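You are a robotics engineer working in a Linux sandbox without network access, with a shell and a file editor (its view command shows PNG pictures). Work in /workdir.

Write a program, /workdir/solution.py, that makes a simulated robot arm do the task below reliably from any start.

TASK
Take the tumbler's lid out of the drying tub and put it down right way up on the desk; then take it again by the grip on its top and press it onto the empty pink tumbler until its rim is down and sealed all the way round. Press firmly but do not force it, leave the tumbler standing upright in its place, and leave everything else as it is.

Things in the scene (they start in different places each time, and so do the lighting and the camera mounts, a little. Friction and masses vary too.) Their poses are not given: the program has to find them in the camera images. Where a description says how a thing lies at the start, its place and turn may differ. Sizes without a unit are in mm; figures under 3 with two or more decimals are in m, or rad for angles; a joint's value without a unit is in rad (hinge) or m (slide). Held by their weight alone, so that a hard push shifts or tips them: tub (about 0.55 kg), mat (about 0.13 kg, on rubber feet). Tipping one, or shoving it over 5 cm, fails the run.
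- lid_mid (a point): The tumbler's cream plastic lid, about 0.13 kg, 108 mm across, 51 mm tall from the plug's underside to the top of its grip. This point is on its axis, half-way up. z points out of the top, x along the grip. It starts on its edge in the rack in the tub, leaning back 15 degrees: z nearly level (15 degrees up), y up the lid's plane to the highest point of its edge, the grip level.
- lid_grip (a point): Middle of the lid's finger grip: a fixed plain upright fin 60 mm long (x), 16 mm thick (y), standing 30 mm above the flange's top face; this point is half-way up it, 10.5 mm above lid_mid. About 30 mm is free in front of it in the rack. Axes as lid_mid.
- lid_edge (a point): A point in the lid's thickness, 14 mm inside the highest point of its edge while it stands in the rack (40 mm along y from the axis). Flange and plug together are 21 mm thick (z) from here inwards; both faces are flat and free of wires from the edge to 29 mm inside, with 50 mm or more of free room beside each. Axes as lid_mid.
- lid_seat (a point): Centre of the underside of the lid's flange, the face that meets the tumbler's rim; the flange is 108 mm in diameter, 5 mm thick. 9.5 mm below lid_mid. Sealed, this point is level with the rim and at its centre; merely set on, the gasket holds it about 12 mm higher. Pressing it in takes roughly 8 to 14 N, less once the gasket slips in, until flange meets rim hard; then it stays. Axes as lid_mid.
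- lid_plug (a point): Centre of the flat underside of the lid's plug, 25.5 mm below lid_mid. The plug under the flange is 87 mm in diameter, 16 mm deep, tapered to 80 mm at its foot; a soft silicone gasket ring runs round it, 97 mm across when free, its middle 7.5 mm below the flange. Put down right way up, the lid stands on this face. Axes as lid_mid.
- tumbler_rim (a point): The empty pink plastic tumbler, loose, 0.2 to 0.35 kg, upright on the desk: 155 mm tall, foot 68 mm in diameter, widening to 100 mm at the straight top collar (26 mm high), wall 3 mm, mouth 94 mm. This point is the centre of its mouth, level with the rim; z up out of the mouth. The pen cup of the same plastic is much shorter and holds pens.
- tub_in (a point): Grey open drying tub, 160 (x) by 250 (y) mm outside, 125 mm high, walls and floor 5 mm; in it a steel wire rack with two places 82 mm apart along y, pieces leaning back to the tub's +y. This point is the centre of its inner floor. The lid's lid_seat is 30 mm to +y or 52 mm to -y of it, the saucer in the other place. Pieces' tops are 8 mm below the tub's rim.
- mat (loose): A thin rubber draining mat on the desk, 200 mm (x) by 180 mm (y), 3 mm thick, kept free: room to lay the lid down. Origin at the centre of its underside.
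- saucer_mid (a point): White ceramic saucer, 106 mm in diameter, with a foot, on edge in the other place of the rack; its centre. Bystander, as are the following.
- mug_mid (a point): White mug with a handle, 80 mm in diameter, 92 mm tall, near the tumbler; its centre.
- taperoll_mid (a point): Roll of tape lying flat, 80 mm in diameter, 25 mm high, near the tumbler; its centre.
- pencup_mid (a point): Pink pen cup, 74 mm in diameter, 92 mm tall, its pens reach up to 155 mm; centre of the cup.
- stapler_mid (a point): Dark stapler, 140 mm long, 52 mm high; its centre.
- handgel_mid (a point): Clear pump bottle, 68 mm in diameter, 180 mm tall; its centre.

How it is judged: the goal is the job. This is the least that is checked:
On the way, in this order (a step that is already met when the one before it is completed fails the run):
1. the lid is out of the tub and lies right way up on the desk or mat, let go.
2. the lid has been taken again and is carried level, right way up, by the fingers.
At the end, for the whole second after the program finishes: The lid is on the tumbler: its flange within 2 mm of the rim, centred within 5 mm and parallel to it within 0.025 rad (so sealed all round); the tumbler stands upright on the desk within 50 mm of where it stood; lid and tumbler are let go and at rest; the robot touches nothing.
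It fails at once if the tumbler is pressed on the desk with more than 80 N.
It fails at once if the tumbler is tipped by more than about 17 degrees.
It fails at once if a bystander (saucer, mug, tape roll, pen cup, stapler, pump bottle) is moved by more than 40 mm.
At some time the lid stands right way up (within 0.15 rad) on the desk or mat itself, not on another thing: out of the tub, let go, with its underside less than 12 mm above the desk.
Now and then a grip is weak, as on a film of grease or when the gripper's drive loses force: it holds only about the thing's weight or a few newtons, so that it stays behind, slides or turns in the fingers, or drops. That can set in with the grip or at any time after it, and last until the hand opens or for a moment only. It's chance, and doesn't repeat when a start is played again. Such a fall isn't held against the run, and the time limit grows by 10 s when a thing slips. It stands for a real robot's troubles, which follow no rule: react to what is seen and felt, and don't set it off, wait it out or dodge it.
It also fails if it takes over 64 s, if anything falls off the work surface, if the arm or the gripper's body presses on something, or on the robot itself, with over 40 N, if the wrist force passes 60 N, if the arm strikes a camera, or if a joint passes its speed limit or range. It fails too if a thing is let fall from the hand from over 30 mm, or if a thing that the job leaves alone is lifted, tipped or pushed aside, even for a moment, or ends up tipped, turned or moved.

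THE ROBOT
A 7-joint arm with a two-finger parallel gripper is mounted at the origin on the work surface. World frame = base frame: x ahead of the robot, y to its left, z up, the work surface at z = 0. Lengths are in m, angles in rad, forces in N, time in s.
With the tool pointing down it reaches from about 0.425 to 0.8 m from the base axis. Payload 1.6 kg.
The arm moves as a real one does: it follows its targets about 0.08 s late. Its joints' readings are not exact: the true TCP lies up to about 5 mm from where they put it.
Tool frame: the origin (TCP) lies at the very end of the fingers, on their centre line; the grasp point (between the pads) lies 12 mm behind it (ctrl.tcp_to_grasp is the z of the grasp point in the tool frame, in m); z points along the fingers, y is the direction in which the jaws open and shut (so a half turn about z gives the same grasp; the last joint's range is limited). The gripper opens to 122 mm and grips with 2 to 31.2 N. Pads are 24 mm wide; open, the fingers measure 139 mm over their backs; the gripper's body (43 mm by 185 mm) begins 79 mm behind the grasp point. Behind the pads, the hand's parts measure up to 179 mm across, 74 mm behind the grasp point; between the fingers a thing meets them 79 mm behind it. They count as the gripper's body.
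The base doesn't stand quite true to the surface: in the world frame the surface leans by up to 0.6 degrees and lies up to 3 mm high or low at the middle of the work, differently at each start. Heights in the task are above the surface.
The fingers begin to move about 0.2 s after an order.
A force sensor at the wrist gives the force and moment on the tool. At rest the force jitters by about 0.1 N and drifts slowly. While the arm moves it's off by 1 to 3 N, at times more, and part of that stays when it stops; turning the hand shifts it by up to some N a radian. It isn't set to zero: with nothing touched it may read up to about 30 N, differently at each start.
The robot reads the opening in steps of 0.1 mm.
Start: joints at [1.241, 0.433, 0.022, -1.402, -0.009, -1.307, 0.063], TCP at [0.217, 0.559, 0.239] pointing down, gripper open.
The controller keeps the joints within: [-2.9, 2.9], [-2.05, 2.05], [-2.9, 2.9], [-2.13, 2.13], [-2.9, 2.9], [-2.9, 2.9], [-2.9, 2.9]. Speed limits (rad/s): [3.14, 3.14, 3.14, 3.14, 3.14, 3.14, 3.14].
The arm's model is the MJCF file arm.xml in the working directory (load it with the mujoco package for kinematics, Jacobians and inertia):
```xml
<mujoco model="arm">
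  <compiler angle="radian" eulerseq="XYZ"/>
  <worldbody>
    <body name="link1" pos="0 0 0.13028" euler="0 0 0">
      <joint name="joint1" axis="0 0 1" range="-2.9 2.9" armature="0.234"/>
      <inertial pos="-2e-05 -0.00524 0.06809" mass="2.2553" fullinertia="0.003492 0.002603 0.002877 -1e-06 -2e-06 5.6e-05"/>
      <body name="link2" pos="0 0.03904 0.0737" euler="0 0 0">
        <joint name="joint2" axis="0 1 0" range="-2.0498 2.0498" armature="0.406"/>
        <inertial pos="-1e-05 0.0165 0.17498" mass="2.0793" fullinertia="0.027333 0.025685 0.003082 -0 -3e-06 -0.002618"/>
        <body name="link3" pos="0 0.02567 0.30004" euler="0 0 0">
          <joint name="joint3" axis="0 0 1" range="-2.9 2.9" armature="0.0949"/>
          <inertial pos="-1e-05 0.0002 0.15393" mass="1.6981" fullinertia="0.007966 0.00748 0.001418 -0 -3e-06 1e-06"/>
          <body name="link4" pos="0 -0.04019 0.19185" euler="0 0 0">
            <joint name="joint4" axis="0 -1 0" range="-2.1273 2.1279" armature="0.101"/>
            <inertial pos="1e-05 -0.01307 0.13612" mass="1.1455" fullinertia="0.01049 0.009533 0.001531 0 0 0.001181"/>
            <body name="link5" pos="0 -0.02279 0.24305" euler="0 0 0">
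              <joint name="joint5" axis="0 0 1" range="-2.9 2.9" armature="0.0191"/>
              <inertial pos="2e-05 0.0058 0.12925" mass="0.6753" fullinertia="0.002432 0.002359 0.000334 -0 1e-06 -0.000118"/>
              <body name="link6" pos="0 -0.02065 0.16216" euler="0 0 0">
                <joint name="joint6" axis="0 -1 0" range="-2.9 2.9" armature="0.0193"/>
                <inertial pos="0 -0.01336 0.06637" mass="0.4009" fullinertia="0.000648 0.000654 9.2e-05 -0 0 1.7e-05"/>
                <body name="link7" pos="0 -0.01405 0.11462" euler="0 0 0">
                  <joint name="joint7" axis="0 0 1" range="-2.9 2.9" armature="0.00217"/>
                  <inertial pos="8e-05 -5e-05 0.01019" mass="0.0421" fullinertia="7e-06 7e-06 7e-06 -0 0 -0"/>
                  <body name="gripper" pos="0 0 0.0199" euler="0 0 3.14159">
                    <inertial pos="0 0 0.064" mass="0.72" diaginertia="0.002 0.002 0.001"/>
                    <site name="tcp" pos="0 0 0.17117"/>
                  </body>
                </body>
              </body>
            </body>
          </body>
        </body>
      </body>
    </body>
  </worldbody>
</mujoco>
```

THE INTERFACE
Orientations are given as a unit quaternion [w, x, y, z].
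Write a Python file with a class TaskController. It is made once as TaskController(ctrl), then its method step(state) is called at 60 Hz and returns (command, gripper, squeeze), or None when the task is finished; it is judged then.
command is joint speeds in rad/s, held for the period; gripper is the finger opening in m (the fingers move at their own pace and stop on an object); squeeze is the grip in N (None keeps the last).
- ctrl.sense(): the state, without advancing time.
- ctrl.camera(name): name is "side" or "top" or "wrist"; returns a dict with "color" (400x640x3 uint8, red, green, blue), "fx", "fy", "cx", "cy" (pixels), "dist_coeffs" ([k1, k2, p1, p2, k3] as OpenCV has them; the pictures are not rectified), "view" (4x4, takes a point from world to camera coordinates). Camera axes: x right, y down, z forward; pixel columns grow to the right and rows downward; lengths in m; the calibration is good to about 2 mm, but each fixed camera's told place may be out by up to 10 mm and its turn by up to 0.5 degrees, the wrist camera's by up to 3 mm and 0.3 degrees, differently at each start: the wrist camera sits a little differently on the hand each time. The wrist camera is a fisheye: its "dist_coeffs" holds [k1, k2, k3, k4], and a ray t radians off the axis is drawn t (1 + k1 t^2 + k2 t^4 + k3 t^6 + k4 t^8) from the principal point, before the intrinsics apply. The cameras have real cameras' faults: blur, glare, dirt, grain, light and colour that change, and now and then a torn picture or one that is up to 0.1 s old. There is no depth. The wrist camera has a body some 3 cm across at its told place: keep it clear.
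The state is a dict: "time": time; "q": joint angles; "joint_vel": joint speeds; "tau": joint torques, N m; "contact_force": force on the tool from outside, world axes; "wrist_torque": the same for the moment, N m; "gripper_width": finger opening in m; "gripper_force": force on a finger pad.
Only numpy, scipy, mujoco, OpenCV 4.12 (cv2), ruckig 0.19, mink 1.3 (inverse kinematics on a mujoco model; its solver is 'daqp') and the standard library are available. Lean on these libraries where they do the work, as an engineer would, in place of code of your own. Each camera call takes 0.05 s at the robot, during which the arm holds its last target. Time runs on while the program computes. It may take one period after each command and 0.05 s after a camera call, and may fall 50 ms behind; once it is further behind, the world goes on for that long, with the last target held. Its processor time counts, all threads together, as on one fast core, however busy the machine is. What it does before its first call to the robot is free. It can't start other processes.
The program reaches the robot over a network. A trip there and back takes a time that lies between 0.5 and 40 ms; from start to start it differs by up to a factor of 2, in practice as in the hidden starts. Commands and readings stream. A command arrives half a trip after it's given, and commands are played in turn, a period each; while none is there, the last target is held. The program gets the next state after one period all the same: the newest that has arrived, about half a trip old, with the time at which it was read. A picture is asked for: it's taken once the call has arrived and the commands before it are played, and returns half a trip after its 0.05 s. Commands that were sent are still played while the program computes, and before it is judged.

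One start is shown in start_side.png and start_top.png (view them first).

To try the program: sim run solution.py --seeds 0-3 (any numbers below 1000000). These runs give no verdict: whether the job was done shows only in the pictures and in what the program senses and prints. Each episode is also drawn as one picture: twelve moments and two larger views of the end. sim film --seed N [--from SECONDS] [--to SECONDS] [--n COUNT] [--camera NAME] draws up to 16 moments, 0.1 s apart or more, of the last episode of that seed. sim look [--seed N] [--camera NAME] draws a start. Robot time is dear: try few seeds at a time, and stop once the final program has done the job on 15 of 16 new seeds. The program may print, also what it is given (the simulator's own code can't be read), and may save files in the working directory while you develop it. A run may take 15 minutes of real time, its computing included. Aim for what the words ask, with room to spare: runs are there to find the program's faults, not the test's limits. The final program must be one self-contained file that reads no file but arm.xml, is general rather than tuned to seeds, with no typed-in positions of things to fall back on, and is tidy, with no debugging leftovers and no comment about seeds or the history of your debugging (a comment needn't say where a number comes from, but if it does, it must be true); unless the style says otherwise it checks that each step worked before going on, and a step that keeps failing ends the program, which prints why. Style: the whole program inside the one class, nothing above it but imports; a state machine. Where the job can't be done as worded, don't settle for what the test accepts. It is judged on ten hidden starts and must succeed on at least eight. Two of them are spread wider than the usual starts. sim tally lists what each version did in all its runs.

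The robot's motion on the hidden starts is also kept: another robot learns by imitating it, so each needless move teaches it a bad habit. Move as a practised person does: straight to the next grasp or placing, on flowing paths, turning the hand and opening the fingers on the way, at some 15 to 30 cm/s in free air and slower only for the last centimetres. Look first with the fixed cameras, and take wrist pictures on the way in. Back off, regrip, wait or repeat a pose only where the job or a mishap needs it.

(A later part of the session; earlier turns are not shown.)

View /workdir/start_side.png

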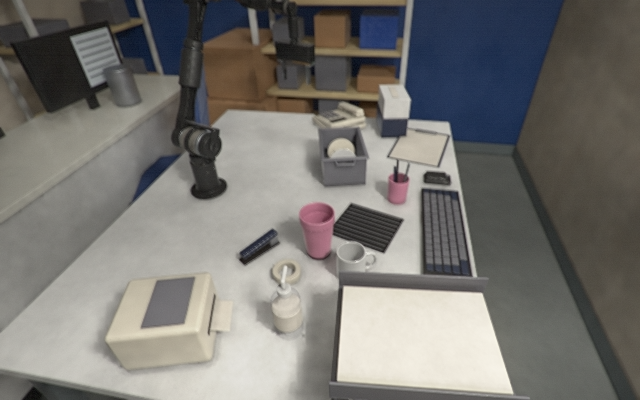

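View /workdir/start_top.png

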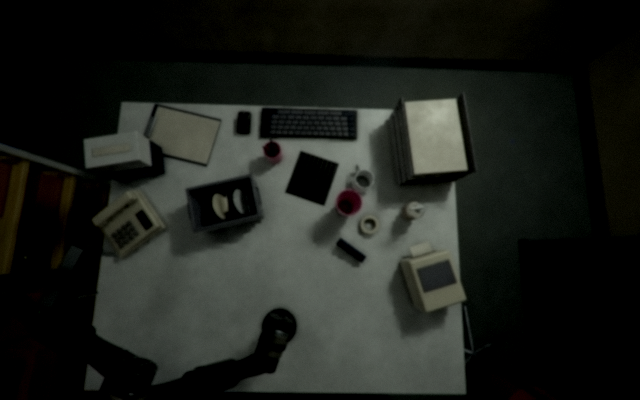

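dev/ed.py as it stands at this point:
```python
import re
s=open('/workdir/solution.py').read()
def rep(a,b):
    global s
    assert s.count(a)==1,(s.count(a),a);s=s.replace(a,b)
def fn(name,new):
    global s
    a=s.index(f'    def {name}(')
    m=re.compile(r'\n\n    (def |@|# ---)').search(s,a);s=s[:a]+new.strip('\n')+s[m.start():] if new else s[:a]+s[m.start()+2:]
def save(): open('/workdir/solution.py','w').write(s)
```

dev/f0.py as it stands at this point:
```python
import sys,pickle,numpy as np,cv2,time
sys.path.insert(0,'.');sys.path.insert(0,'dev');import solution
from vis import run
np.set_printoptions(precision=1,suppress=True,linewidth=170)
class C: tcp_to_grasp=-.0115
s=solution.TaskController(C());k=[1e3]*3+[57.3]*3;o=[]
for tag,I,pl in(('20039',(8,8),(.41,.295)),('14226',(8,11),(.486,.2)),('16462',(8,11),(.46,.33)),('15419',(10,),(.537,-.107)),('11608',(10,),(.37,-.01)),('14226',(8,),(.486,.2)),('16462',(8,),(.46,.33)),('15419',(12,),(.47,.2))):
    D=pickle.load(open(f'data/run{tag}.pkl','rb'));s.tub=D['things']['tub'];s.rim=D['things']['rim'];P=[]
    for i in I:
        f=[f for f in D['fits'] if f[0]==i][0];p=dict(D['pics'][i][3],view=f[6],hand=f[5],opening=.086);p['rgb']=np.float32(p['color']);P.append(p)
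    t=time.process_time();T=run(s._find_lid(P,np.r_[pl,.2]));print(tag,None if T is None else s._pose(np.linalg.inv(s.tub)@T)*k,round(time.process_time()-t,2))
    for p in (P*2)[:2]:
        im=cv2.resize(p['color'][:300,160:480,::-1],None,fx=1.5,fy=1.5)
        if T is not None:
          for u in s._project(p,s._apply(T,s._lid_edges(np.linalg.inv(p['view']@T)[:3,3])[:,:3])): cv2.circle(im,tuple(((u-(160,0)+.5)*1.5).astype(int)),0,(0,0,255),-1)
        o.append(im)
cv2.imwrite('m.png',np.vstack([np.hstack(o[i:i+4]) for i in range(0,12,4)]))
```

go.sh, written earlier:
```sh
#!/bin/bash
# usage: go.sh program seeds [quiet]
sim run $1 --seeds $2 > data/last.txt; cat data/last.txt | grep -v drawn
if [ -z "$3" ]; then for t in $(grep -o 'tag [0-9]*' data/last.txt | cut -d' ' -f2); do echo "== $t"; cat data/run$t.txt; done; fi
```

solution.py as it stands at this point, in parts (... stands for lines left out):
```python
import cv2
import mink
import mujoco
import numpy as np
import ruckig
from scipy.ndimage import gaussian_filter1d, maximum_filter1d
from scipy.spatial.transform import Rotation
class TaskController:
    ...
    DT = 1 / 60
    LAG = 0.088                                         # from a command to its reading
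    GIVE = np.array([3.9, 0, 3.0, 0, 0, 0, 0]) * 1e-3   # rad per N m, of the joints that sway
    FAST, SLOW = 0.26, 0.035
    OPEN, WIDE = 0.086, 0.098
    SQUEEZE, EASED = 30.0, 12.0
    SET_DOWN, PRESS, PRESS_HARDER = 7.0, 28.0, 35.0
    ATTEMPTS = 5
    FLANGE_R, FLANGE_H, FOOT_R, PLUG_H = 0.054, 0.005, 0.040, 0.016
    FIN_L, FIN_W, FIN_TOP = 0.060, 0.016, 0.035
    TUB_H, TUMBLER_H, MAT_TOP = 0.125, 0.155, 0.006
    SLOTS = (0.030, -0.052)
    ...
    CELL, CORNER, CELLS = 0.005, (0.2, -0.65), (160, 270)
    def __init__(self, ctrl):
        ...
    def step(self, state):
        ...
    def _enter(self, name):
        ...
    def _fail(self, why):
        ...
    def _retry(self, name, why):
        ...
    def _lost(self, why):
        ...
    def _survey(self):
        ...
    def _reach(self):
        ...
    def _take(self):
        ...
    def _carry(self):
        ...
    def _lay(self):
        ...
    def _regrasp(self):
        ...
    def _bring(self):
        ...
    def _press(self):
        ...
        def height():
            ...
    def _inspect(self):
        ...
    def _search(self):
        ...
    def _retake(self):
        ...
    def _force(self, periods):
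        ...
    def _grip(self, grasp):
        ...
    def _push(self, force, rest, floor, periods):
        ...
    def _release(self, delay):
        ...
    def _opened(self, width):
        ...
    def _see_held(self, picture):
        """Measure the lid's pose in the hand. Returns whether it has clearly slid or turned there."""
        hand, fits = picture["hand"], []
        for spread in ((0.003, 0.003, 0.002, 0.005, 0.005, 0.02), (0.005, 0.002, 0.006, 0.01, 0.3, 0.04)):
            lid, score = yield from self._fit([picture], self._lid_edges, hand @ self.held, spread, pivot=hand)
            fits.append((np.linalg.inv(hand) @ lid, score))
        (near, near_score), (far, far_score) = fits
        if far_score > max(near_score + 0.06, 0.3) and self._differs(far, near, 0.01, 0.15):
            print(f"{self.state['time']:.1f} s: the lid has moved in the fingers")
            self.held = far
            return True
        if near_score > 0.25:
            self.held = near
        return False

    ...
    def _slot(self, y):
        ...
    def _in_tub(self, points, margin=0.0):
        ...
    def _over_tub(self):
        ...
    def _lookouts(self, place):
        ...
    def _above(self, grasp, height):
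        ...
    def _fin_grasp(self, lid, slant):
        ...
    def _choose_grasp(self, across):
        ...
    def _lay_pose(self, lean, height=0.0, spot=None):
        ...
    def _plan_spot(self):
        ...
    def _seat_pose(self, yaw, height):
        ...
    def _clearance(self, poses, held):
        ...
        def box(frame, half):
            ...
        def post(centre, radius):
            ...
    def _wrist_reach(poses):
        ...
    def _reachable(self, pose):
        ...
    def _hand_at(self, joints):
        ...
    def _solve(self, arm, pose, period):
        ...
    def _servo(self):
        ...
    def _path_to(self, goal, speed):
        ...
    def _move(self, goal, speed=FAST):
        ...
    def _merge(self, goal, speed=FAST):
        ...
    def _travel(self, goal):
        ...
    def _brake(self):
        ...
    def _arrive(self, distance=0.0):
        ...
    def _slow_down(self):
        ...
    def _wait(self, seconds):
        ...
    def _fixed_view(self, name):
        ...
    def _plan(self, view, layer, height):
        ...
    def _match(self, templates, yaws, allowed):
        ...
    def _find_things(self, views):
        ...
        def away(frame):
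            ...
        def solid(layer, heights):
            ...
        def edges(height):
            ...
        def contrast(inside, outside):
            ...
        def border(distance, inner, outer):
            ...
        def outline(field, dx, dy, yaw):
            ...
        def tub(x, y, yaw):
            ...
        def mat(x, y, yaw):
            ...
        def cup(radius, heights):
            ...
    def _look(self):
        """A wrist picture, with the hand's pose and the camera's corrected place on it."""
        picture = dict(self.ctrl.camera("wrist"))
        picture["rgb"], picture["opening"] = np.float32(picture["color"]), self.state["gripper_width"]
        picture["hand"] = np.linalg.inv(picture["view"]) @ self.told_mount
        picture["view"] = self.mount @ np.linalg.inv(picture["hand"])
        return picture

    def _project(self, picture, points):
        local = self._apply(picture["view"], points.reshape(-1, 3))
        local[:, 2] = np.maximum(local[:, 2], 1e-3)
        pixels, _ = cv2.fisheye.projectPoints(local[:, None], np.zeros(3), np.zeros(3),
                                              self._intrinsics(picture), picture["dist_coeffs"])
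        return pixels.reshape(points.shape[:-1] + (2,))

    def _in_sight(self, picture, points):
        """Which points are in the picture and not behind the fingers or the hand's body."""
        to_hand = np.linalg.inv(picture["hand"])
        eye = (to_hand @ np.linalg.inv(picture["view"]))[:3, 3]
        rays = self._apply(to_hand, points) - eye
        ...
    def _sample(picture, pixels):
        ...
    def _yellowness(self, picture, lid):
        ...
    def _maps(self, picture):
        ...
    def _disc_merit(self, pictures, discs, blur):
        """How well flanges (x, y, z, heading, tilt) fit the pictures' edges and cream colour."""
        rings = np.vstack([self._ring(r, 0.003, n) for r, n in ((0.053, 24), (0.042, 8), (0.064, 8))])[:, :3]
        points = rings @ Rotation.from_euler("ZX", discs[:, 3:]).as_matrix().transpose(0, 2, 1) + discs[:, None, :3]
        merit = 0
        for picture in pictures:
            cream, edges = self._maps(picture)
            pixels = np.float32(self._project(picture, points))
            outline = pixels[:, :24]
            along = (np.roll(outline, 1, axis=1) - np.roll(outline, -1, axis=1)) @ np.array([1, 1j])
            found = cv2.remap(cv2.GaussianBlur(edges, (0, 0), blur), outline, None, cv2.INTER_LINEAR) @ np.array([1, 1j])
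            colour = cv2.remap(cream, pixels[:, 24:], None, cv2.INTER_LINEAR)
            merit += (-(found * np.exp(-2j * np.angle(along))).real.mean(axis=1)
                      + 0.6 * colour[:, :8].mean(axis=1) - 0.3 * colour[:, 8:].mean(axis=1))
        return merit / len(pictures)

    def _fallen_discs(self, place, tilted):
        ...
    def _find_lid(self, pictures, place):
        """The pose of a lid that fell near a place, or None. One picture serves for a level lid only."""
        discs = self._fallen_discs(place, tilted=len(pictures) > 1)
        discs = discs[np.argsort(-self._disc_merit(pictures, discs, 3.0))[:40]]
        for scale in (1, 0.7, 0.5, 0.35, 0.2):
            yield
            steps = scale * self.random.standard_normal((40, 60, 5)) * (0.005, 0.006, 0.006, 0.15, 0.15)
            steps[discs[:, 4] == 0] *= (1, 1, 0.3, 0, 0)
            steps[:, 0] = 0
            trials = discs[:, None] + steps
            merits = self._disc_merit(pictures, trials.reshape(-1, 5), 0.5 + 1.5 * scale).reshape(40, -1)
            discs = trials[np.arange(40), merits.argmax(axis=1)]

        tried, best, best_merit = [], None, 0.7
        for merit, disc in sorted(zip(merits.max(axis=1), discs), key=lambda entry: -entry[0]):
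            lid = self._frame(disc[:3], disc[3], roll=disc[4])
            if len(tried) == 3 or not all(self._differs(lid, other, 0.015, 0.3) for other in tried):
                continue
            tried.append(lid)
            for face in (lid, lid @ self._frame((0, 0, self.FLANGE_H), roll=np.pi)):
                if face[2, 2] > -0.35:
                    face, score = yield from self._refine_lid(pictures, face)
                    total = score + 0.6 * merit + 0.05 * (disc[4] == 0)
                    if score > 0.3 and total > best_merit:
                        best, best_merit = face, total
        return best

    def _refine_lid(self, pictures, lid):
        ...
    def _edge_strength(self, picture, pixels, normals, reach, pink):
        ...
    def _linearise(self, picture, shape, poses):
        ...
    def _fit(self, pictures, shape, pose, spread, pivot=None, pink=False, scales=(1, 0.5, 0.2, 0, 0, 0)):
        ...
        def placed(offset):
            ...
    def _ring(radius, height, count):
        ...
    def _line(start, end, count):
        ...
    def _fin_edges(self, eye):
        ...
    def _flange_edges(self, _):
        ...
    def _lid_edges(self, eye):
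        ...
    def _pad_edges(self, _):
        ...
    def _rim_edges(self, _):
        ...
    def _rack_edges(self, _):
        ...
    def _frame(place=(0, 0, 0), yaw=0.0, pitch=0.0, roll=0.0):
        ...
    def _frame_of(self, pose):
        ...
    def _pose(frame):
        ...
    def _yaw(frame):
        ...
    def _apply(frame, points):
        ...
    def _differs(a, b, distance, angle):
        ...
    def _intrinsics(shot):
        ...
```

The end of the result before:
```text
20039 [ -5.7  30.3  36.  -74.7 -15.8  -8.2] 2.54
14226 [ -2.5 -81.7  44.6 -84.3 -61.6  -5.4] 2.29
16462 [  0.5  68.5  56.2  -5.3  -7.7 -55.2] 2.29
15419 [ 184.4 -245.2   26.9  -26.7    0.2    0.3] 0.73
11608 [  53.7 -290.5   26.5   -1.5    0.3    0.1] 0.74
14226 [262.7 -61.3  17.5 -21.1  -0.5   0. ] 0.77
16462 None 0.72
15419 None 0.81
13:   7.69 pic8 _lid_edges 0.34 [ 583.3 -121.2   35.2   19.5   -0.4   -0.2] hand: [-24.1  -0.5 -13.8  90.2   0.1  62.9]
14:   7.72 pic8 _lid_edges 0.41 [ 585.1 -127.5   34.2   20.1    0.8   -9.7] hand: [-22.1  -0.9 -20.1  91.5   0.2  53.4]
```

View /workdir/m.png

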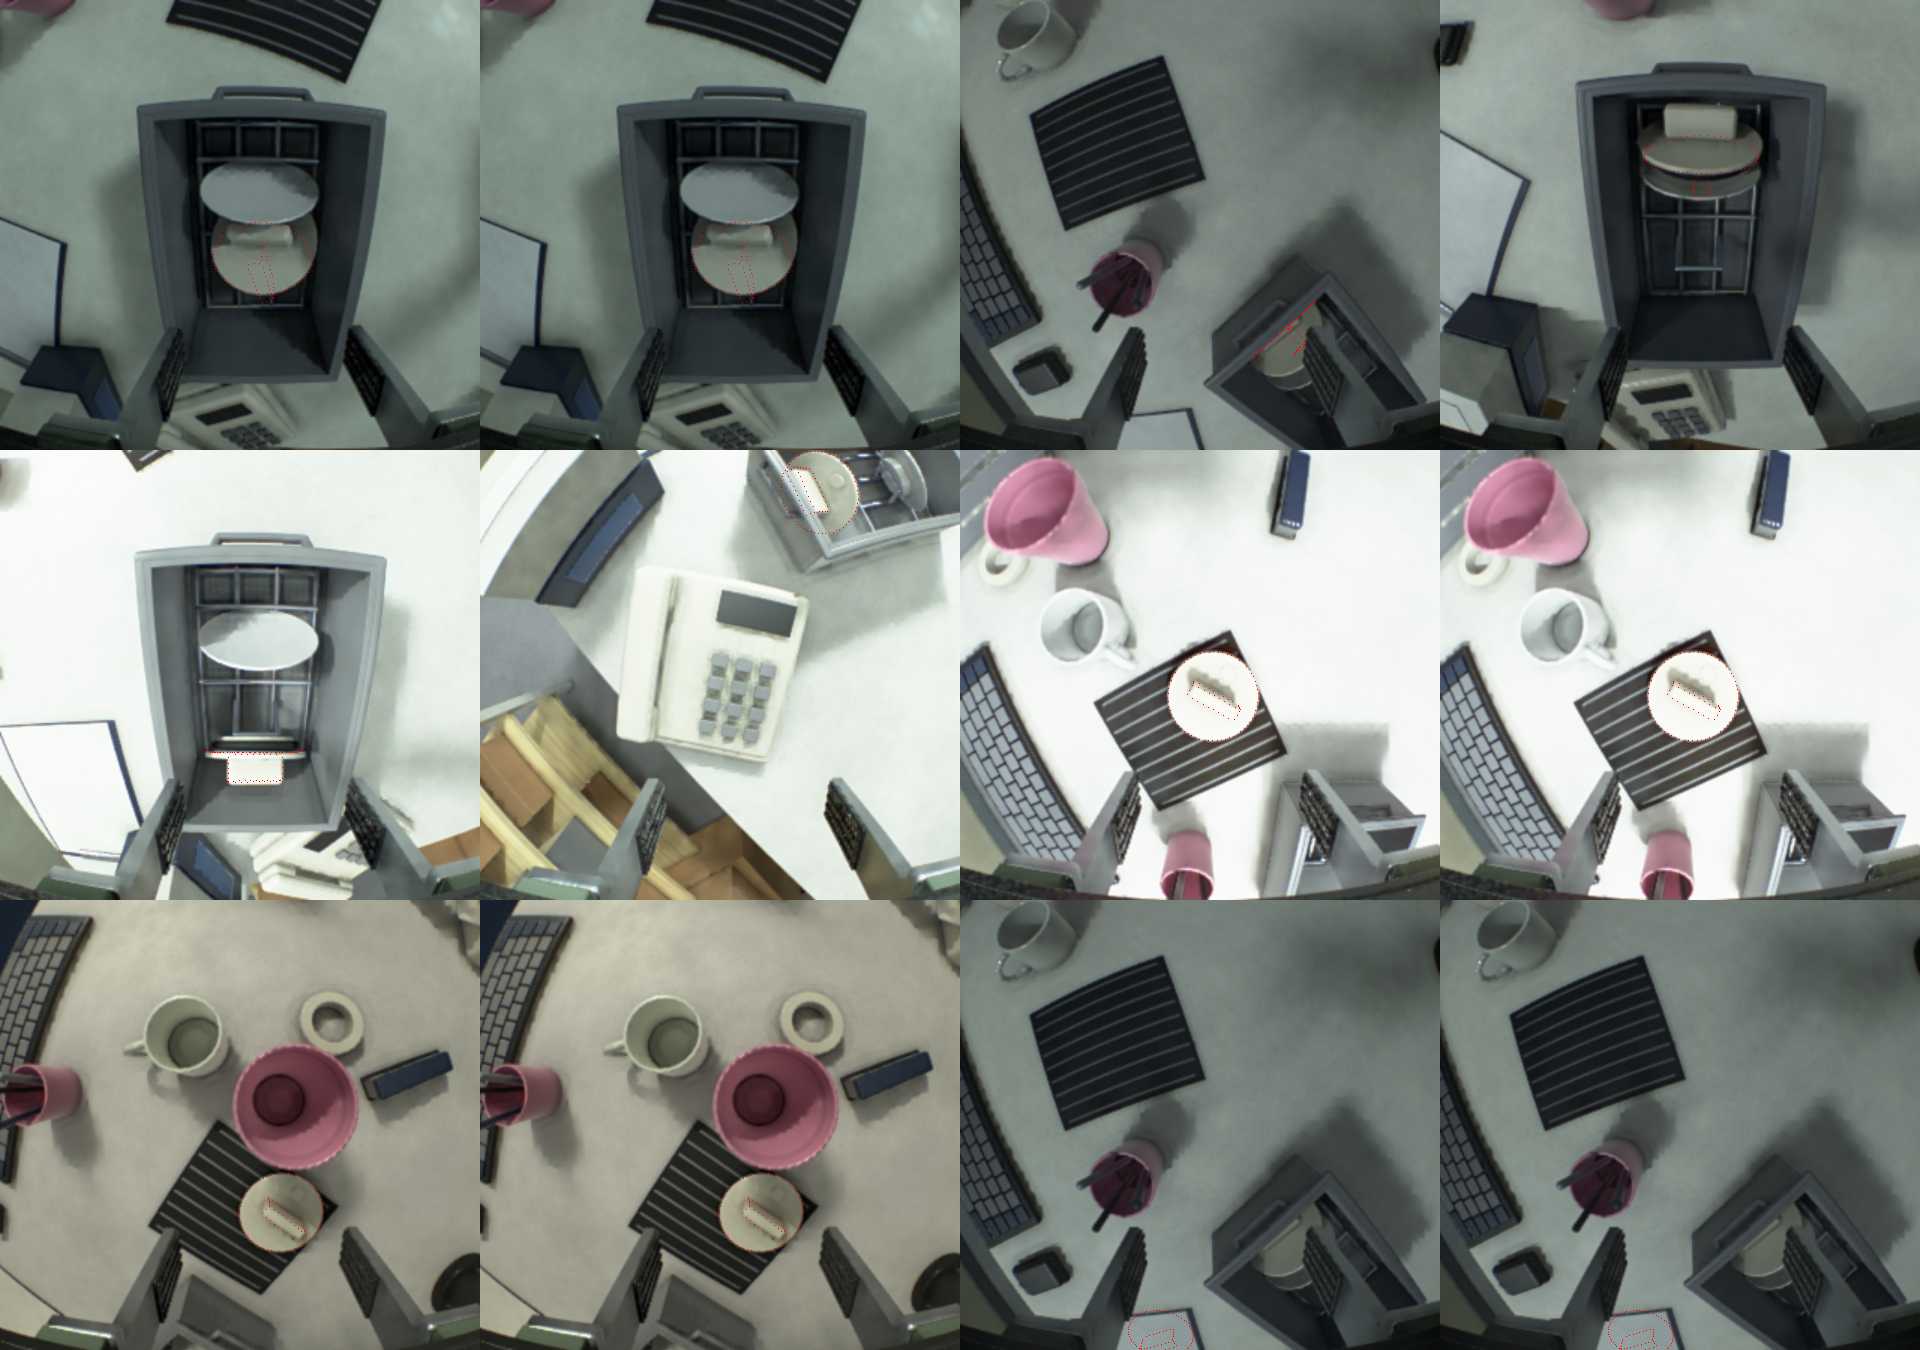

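```bash
cd /workdir; python - <<'E'
import sys;sys.path.insert(0,'dev')
import ed,re
from ed import *
fn('_project','''
    def _project(self, picture, points):
        local = self._apply(picture["view"], points.reshape(-1, 1, 3))
        flat = local[..., :2] / np.maximum(local[..., 2:], 1e-3)
        pixels = cv2.fisheye.distortPoints(flat, self._intrinsics(picture), picture["dist_coeffs"])
        return pixels.reshape(points.shape[:-1] + (2,))
''')
rep('self._apply(picture["view"], points.reshape(-1, 1, 3))','self._apply(picture["view"], points.reshape(-1, 3))[:, None]')
rep('''        return merit / len(pictures)
''','''        sunk = np.maximum(self.tub[2, 3] - 0.003 - points[:, :24, 2].min(axis=1), 0)
        return merit / len(pictures) - 30 * sunk
''')
rep('''            if len(tried) == 3 or not all(self._differs(lid, other, 0.015, 0.3) for other in tried):
                continue
''','''            if len(tried) == 3 or not all(self._differs(lid, other, 0.015, 0.3) for other in tried):
                continue
            if self._in_sight(pictures[-1], self._apply(lid, self._flange_edges(None)[:, :3])).mean() < 0.65:
                continue
''')
rep('self._differs(far, near, 0.01, 0.15)','self._differs(far, near, 0.01, 0.2)')
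rep('''                    if score > 0.3 and total''','''                    if score > 0.3 and total''')
save()
E
python dev/f0.py; cd data/jobs; touch 1_carry_0.55 2_carry_0.7 3_carry_0.9 4_carry_1.1 5_carry_1.4 6_carry_1.7 7_carry_2.3 8_bring_0.7; cd ../..; dev/go.sh dev/drop.py 20-27 q
```

```text
20039 [ -5.7  30.3  36.  -74.7 -15.8  -8.2] 1.54
14226 [ -2.5 -81.7  44.6 -84.3 -61.6  -5.4] 1.58
16462 [  0.5  68.5  56.2  -5.3  -7.7 -55.2] 1.78
15419 [ 184.4 -245.2   26.9  -26.7    0.2    0.3] 0.7
11608 [  53.7 -290.5   26.5   -1.5    0.3    0.1] 0.66
14226 None 0.63
16462 None 0.61
15419 None 0.69
seed 20: ran (21.54 s, 0.48 s of it while the program computed)
  peaks (forces smoothed over 0.04 s; joint_speed as a share of its limit): {'wrist_N': 9.2, 'joint_speed': 0.36}
  printed:
    job ['4', 'carry', '1.1']
    5.9 s: the lid slipped from the fingers
    14.8 s: the grip on the fin failed
    Stopped: the lid has fallen where its grip is out of reach.
    tag 20039 t 20.2417
seed 21: ran (27.17 s, 0.3 s of it while the program computed)
  peaks (forces smoothed over 0.04 s; joint_speed as a share of its limit): {'wrist_N': 16.36, 'joint_speed': 0.63}
  printed:
    job ['2', 'carry', '0.7']
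    6.0 s: the lid slipped from the fingers
    9.5 s: the lid isn't where it seemed to be
    12.8 s: the lid isn't where it seemed to be
    16.1 s: the lid isn't where it seemed to be
    19.4 s: the lid isn't where it seemed to be
    25.9 s: the grip on the fin failed
    Stopped: too many attempts; last, the grip on the fin failed.
    tag 22243 t 25.8667
seed 22: ran (27.27 s, 0.24 s of it while the program computed)
  peaks (forces smoothed over 0.04 s; joint_speed as a share of its limit): {'wrist_N': 22.66, 'joint_speed': 0.5}
  printed:
    job ['1', 'carry', '0.55']
    5.3 s: the lid slipped from the fingers
    8.8 s: the lid isn't where it seemed to be
    13.1 s: the grip on the fin failed
    17.9 s: the grip on the fin failed
    21.5 s: the lid isn't where it seemed to be
    26.0 s: the grip on the fin failed
    Stopped: too many attempts; last, the grip on the fin failed.
    tag 14226 t 25.9667
seed 23: ran (25.5 s, 0.38 s of it while the program computed)
  peaks (forces smoothed over 0.04 s; joint_speed as a share of its limit): {'wrist_N': 27.37, 'joint_speed': 0.46}
  printed:
    job ['3', 'carry', '0.9']
    6.0 s: the lid slipped from the fingers
    Done: the lid is sealed.
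    tag 16462 t 24.2
seed 24: ran (32.72 s, 0.4 s of it while the program computed)
  peaks (forces smoothed over 0.04 s; joint_speed as a share of its limit): {'wrist_N': 27.33, 'joint_speed': 1.0}
  printed:
    job ['5', 'carry', '1.4']
    6.7 s: the lid slipped from the fingers
    11.6 s: the grip on the fin failed
    19.5 s: the grip on the fin failed
    Done: the lid is sealed.
    tag 15419 t 31.4167
seed 25: ran (10.37 s, 0.24 s of it while the program computed)
  peaks (forces smoothed over 0.04 s; joint_speed as a share of its limit): {'wrist_N': 3.11, 'joint_speed': 0.47}
  printed:
    job ['6', 'carry', '1.7']
    6.8 s: the lid slipped from the fingers
    Stopped: the lid has fallen where its grip is out of reach.
    tag 11608 t 9.0667
seed 26: ran (19.74 s, 0.23 s of it while the program computed)
  peaks (forces smoothed over 0.04 s; joint_speed as a share of its limit): {'wrist_N': 28.61, 'joint_speed': 0.66}
  printed:
    job ['7', 'carry', '2.3']
    7.1 s: the lid slipped from the fingers
    Done: the lid is sealed.
    tag 10981 t 18.4417
seed 27: ran (23.96 s, 0.25 s of it while the program computed)
  peaks (forces smoothed over 0.04 s; joint_speed as a share of its limit): {'wrist_N': 26.65, 'joint_speed': 0.6}
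  printed:
    job ['8', 'bring', '0.7']
    12.4 s: the lid slipped from the fingers
    Done: the lid is sealed.
    tag 16989 t 22.6583
8 run
```

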